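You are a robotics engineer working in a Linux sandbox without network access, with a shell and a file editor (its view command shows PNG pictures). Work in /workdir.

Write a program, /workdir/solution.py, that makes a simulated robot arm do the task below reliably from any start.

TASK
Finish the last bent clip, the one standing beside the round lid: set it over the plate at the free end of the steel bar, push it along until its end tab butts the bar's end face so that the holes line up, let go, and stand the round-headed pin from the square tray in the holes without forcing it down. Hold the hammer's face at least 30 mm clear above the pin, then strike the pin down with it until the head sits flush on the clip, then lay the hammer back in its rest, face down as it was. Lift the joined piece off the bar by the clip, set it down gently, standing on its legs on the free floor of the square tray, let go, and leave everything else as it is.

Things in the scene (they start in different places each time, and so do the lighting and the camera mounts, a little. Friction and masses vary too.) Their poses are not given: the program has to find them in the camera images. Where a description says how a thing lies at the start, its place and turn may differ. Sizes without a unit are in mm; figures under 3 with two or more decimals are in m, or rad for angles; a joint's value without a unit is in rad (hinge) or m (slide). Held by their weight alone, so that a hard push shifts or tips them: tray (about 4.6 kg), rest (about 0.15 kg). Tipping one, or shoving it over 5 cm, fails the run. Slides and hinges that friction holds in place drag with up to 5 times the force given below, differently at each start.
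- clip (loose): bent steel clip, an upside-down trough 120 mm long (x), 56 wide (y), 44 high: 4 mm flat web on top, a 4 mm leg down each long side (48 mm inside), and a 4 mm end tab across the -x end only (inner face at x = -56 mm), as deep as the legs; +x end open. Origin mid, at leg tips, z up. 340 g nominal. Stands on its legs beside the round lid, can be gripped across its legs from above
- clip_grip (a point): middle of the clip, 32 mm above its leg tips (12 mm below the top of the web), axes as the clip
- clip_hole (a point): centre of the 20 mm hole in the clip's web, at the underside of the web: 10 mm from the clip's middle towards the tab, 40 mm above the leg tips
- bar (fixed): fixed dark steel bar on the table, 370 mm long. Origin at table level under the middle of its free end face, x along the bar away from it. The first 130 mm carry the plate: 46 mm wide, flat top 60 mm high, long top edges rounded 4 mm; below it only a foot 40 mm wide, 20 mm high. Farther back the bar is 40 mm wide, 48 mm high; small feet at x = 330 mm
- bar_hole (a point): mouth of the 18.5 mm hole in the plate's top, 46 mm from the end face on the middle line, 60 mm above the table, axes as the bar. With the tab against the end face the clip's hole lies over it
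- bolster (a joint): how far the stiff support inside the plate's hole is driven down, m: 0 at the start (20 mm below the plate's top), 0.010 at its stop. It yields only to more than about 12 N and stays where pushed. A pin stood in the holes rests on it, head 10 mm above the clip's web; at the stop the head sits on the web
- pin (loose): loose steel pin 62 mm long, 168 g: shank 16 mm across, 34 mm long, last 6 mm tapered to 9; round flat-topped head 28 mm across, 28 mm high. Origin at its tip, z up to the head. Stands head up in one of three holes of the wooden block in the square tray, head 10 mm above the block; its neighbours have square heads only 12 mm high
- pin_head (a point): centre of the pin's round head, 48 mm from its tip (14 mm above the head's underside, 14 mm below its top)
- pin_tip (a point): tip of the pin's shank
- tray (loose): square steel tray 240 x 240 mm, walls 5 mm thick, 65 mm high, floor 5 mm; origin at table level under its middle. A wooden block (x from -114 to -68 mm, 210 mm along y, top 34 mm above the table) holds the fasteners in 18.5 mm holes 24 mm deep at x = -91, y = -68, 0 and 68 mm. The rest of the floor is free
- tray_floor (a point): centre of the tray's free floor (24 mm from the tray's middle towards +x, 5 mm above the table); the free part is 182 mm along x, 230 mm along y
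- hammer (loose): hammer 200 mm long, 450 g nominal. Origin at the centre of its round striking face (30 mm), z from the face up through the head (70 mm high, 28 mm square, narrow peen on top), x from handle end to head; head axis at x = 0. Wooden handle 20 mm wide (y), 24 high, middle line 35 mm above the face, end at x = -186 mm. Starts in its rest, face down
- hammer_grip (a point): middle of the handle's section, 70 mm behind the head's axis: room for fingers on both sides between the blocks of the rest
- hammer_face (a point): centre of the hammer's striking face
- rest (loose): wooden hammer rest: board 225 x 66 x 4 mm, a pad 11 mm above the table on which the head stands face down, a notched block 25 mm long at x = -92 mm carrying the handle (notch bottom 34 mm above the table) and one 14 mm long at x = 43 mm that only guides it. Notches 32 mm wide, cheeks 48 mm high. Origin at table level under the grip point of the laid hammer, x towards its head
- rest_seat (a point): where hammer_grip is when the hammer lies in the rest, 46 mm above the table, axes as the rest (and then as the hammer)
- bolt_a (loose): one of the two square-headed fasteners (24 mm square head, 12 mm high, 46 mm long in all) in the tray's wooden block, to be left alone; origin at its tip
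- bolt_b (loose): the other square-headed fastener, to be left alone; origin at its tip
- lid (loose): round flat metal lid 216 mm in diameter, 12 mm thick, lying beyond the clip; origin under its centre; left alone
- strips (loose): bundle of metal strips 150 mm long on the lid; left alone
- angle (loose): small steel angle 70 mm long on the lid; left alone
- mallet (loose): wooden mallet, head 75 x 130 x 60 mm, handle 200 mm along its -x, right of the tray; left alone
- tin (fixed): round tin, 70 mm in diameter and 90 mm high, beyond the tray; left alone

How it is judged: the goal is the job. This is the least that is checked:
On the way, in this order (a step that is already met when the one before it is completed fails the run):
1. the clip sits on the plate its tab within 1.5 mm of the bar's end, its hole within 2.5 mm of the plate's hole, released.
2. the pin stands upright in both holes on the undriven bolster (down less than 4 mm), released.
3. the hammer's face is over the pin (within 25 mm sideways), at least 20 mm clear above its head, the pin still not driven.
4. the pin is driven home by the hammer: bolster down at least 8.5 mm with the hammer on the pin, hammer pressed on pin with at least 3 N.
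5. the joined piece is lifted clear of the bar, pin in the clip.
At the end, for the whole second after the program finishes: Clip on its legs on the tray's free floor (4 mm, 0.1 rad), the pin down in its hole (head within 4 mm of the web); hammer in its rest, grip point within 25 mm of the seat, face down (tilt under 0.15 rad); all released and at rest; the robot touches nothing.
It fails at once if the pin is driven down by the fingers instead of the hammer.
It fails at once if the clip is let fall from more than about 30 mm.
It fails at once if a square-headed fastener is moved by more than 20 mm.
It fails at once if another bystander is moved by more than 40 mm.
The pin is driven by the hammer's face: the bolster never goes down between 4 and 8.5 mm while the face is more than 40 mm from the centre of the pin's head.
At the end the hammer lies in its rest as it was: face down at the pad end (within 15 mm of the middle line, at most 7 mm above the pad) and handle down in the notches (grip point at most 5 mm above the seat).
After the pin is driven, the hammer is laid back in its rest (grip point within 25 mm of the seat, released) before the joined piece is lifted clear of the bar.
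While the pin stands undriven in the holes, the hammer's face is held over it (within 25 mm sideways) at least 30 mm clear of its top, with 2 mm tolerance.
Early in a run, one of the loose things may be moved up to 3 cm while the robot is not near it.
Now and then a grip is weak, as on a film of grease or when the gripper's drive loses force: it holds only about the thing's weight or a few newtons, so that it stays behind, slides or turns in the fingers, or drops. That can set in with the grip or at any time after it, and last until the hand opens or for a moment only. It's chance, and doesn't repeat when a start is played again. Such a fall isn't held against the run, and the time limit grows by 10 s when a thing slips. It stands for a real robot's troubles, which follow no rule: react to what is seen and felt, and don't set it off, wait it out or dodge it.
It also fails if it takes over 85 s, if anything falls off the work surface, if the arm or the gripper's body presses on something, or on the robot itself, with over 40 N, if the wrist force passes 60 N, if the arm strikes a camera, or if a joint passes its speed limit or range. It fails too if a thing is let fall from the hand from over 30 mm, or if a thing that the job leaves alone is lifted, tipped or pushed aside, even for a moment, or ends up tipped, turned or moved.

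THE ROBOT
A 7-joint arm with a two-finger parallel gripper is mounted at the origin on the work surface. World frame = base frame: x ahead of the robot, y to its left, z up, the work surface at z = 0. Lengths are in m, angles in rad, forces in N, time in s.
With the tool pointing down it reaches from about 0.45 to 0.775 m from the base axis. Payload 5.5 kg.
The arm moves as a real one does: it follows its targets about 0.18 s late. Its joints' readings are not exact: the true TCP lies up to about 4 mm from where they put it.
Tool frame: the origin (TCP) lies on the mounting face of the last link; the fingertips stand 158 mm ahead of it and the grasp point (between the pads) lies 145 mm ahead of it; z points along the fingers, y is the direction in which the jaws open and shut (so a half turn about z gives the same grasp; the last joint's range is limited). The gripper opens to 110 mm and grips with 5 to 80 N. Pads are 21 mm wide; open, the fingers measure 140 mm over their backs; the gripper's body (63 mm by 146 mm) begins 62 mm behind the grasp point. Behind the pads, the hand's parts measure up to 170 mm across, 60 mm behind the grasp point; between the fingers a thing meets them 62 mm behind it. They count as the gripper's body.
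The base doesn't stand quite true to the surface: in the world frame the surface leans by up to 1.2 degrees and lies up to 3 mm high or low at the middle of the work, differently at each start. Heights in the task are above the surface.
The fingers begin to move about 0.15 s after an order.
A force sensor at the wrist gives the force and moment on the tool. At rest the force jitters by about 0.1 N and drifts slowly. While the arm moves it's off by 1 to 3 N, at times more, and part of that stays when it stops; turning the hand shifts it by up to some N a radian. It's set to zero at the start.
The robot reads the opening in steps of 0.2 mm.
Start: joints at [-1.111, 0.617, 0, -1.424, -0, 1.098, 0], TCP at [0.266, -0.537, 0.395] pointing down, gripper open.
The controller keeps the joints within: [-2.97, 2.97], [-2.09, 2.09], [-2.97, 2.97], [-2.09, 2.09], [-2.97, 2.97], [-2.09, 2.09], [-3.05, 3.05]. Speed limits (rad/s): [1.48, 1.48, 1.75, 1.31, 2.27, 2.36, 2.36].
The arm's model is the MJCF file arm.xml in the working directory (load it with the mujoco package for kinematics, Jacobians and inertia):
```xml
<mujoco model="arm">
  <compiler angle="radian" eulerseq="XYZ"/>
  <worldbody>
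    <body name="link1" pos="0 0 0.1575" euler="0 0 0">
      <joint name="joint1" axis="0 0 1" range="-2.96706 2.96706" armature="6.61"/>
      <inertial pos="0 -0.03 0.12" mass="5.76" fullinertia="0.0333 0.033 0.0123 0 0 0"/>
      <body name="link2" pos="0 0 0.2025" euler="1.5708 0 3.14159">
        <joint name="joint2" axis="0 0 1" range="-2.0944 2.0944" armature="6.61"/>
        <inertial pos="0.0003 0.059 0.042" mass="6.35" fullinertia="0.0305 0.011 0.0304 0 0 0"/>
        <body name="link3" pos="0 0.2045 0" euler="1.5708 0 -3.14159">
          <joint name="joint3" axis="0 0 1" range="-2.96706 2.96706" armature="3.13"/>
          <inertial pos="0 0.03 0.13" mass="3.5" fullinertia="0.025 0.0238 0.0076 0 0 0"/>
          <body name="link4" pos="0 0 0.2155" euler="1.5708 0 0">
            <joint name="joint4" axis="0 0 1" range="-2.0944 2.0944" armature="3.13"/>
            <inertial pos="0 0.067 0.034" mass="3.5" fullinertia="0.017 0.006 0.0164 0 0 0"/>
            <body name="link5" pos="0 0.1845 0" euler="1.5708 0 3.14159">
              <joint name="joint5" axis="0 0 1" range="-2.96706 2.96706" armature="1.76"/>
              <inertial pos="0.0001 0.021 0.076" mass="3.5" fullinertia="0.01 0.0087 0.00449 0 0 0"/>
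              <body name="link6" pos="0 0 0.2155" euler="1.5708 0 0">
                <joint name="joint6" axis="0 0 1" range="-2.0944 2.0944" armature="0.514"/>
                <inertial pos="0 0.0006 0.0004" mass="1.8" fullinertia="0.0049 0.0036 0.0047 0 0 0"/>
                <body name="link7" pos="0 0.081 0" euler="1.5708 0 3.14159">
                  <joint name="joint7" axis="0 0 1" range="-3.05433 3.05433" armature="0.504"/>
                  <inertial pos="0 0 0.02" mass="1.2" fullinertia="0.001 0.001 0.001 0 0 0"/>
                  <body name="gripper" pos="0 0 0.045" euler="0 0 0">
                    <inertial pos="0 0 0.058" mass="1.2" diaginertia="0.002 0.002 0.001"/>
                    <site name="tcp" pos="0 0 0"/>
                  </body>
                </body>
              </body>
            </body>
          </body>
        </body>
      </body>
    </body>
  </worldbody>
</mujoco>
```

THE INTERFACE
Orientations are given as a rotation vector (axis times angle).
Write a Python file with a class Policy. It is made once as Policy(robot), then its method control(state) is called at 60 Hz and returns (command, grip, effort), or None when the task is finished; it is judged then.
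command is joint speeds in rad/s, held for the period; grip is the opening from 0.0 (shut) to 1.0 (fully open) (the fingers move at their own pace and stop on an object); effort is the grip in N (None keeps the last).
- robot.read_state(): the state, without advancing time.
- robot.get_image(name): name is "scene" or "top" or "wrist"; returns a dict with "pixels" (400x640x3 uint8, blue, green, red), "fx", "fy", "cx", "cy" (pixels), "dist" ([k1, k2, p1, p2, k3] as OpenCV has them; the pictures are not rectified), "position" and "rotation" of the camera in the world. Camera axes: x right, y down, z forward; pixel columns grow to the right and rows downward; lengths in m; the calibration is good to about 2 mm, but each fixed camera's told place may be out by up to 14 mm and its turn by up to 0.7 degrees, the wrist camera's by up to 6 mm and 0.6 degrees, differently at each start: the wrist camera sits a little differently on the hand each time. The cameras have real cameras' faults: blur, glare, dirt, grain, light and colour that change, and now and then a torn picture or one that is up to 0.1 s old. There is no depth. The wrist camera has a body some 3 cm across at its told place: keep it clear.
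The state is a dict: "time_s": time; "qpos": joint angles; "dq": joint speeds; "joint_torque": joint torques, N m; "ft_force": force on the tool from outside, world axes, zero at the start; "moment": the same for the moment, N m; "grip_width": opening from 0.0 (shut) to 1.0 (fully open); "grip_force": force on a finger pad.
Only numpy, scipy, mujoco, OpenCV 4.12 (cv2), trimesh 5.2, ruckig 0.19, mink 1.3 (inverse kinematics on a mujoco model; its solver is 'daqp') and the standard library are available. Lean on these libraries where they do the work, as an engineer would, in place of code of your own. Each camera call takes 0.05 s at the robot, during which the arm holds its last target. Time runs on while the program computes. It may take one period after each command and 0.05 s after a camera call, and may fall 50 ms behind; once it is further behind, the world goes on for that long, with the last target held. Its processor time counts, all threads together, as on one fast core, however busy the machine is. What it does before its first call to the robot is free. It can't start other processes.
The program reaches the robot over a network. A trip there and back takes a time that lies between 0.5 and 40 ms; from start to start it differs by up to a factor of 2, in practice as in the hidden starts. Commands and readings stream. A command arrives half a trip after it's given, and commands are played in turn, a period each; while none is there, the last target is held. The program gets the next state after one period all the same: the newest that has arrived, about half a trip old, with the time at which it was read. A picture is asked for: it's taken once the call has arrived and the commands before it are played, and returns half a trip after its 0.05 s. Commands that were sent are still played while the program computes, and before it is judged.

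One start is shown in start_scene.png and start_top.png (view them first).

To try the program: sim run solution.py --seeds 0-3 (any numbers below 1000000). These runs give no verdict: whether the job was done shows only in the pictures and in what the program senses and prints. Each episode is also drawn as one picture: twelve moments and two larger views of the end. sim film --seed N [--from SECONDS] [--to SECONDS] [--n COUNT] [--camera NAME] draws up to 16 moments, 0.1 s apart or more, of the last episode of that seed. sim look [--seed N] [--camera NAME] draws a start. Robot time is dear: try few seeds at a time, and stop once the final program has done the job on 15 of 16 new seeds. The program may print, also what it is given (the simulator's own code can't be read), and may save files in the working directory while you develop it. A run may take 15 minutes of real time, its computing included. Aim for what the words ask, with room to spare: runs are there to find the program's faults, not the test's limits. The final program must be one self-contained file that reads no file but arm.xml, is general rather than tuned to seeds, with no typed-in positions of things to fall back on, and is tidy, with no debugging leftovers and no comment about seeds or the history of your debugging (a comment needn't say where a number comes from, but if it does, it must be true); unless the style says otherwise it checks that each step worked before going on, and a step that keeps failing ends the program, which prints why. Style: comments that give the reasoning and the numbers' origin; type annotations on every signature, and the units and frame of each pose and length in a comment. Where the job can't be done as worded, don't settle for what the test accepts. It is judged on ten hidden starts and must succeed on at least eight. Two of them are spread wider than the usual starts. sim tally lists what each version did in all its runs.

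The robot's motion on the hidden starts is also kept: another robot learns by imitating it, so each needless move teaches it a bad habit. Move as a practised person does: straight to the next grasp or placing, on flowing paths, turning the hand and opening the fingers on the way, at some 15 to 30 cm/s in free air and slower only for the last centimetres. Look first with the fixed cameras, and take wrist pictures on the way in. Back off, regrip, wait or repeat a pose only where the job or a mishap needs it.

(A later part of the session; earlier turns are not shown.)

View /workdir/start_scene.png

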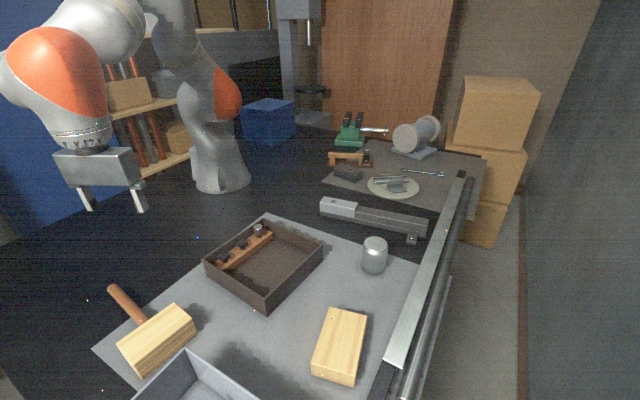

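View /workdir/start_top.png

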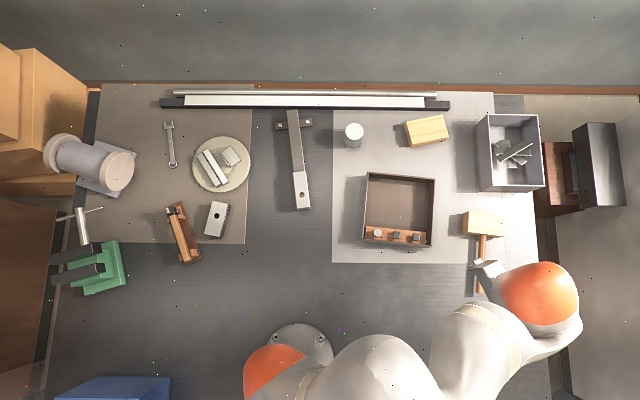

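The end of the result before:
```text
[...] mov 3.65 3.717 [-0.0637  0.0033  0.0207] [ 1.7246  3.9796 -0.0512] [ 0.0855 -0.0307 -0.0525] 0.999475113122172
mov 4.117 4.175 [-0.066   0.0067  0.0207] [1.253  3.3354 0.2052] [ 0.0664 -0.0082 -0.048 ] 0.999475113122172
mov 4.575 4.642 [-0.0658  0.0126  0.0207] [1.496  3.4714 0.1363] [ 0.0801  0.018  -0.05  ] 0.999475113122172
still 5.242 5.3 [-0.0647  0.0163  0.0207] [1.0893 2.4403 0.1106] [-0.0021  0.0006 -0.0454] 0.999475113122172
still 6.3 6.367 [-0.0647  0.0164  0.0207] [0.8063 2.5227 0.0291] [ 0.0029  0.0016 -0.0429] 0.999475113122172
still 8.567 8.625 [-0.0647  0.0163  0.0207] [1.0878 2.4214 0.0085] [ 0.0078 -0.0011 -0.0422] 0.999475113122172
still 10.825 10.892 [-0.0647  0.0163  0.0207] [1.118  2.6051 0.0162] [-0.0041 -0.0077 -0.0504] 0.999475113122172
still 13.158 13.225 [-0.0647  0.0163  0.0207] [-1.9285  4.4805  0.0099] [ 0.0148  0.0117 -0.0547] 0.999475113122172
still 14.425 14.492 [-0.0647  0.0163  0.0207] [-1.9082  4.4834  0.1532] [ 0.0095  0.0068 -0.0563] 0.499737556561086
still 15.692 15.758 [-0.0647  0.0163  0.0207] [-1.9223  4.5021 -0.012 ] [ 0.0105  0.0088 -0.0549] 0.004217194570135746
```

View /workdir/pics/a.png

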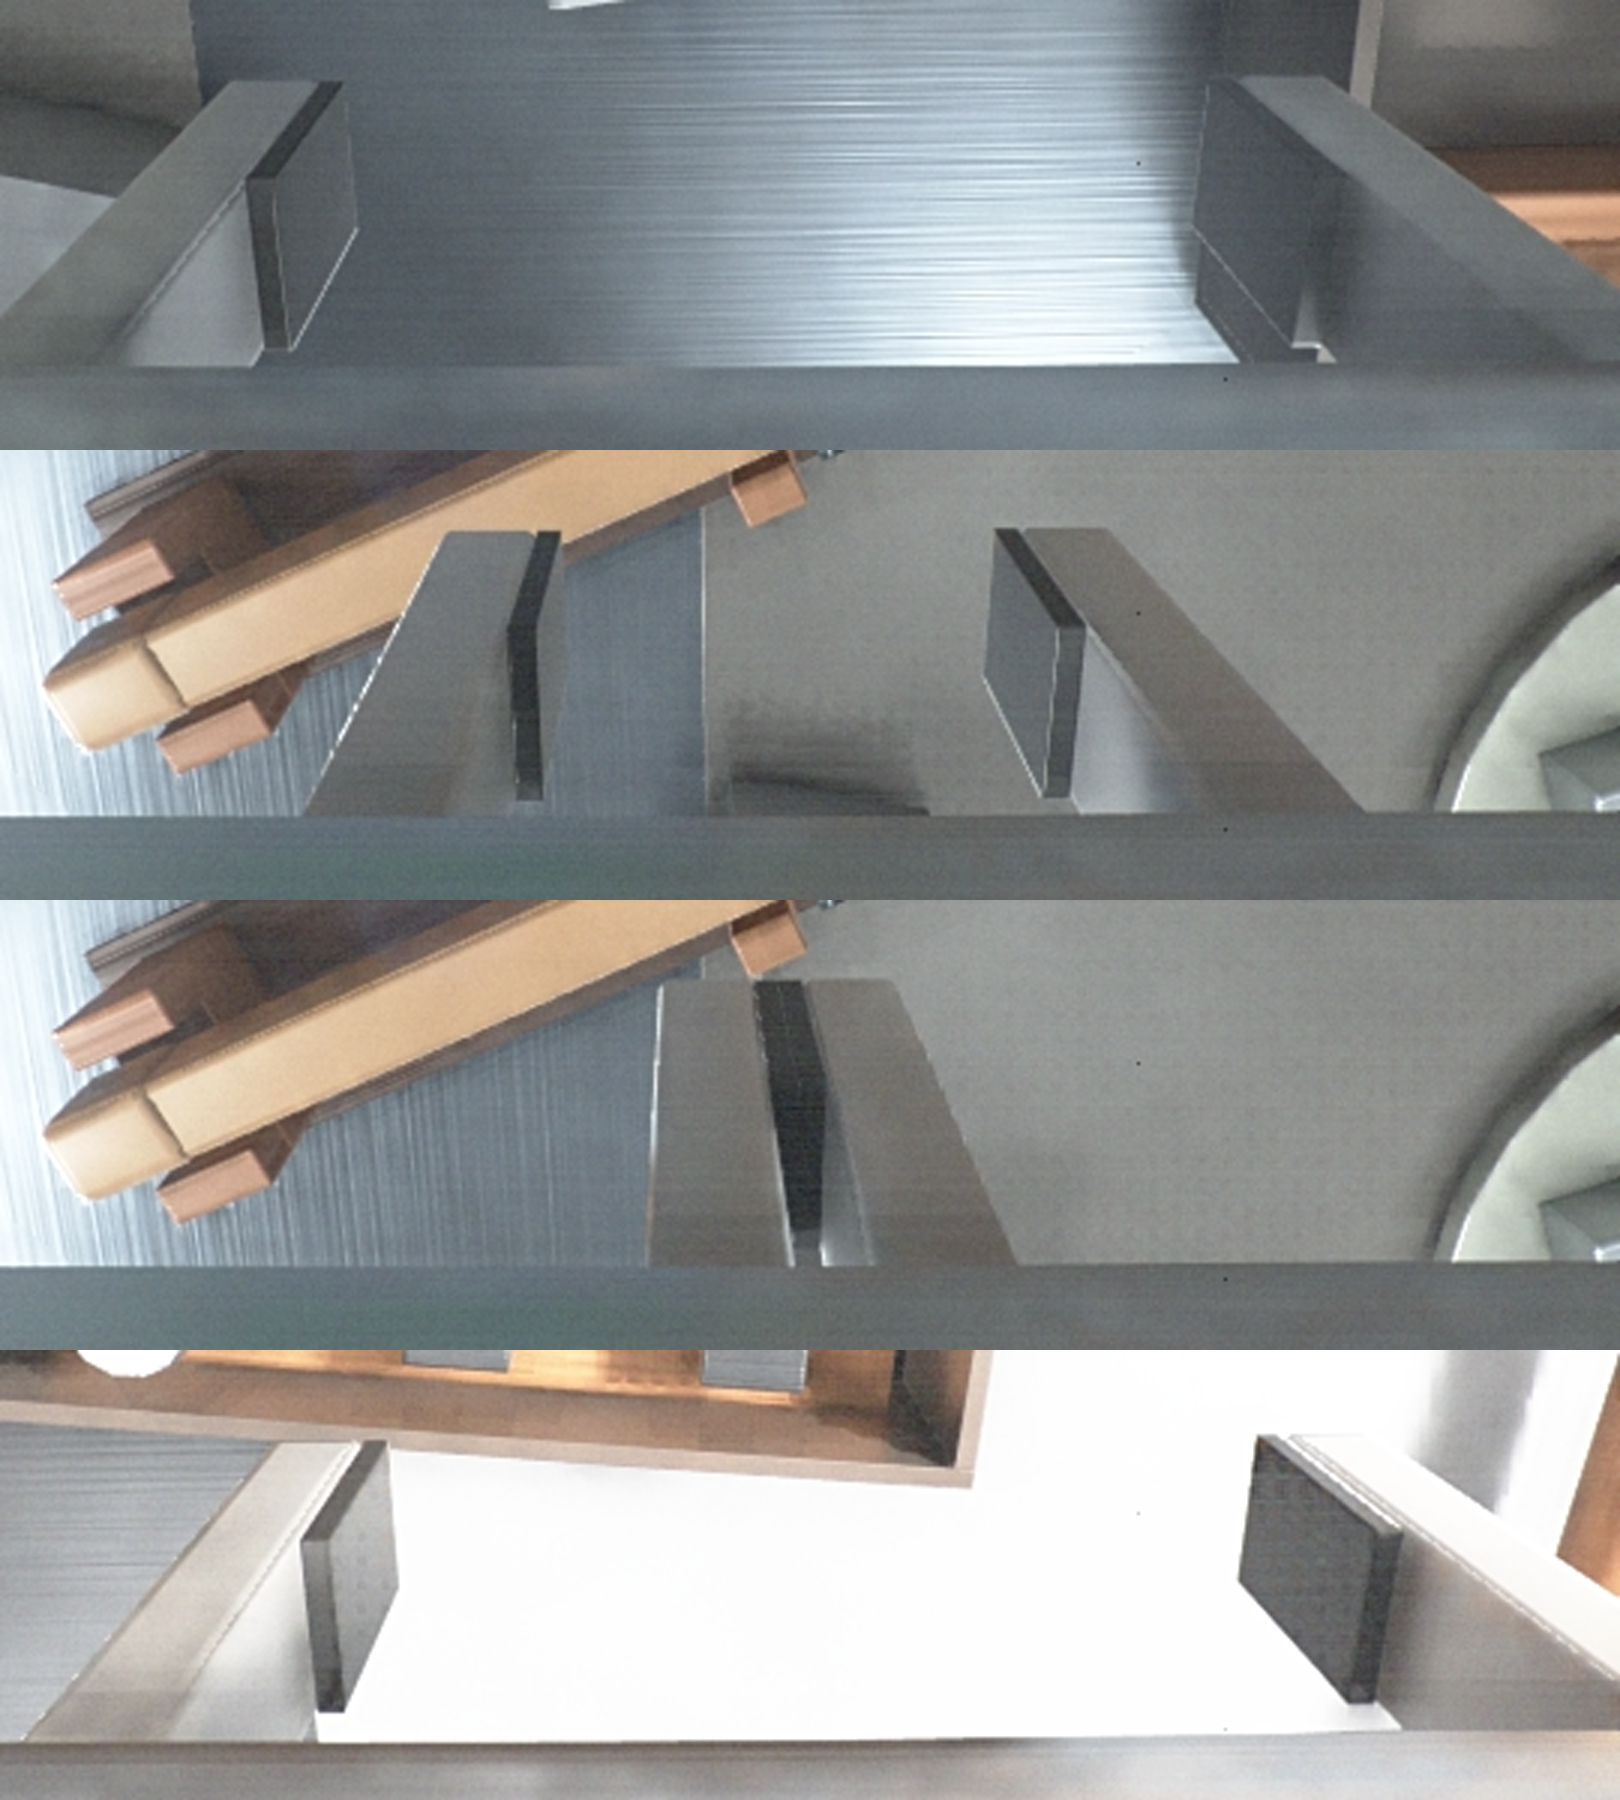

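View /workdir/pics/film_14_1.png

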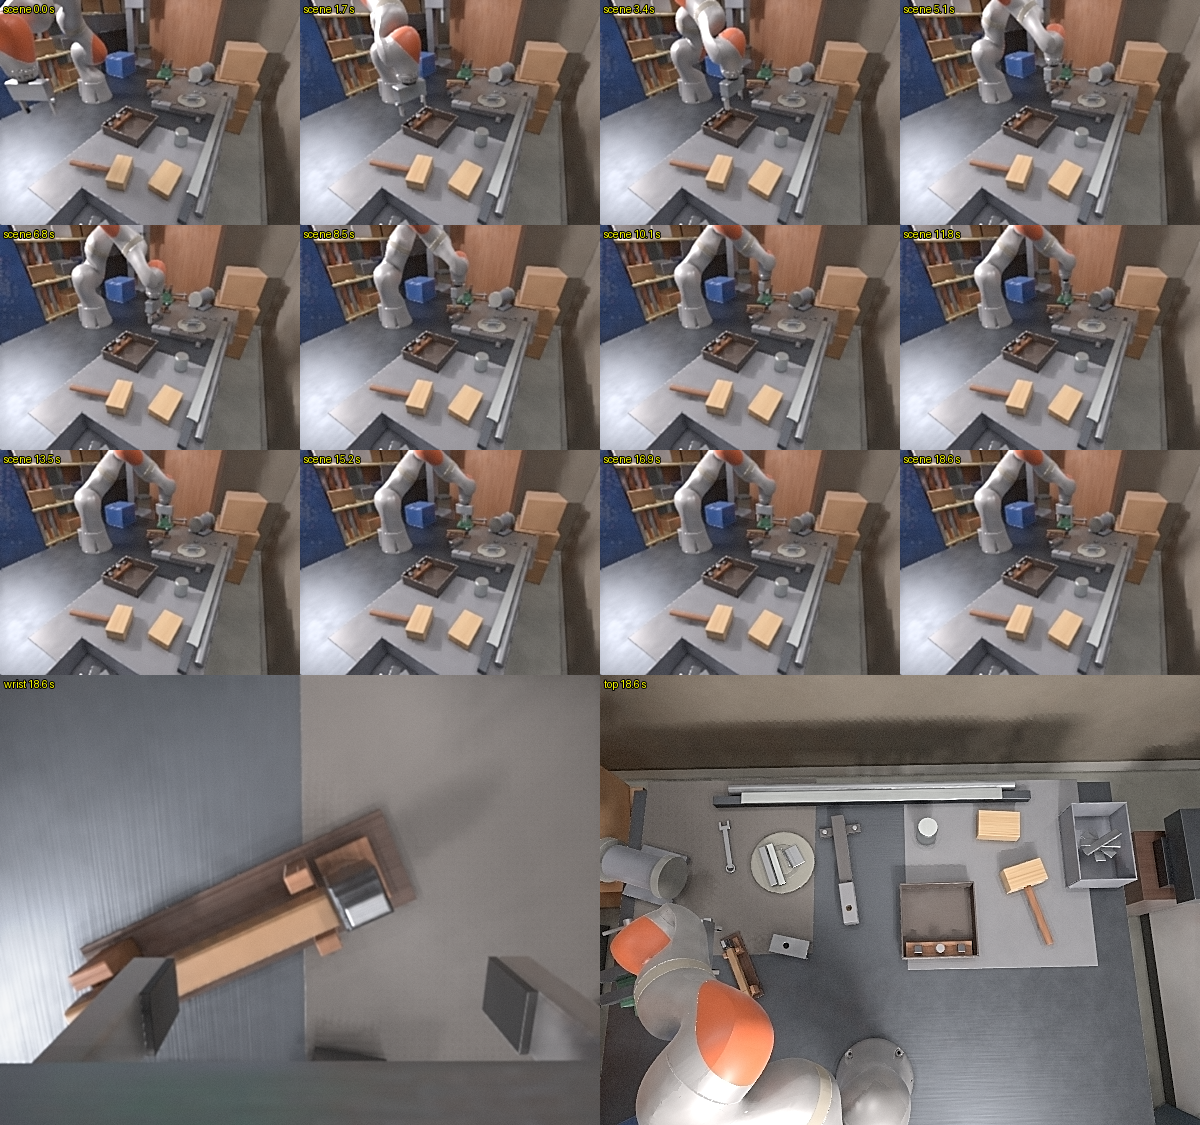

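```bash
cd /workdir; python - <<'E'
import pickle,cv2,numpy as np
_,p1=pickle.load(open('data/sv_1.pkl','rb'));_,p0=pickle.load(open('data/sv_0.pkl','rb'))
def c(p,i,x,y): return cv2.resize(p[i][2]['pixels'][y:y+200,x:x+220],None,fx=3,fy=3,interpolation=cv2.INTER_CUBIC)
cv2.imwrite('pics/a.png',np.vstack([np.hstack([c(p1,9,0,130),c(p1,10,240,90),c(p1,12,260,100)]),np.hstack([c(p0,9,120,100),c(p0,10,420,50),c(p1,8,190,90)]),np.hstack([c(p0,7,420,130),c(p0,2,80,120),c(p0,8,200,150)])]))
E
```

View /workdir/pics/a.png

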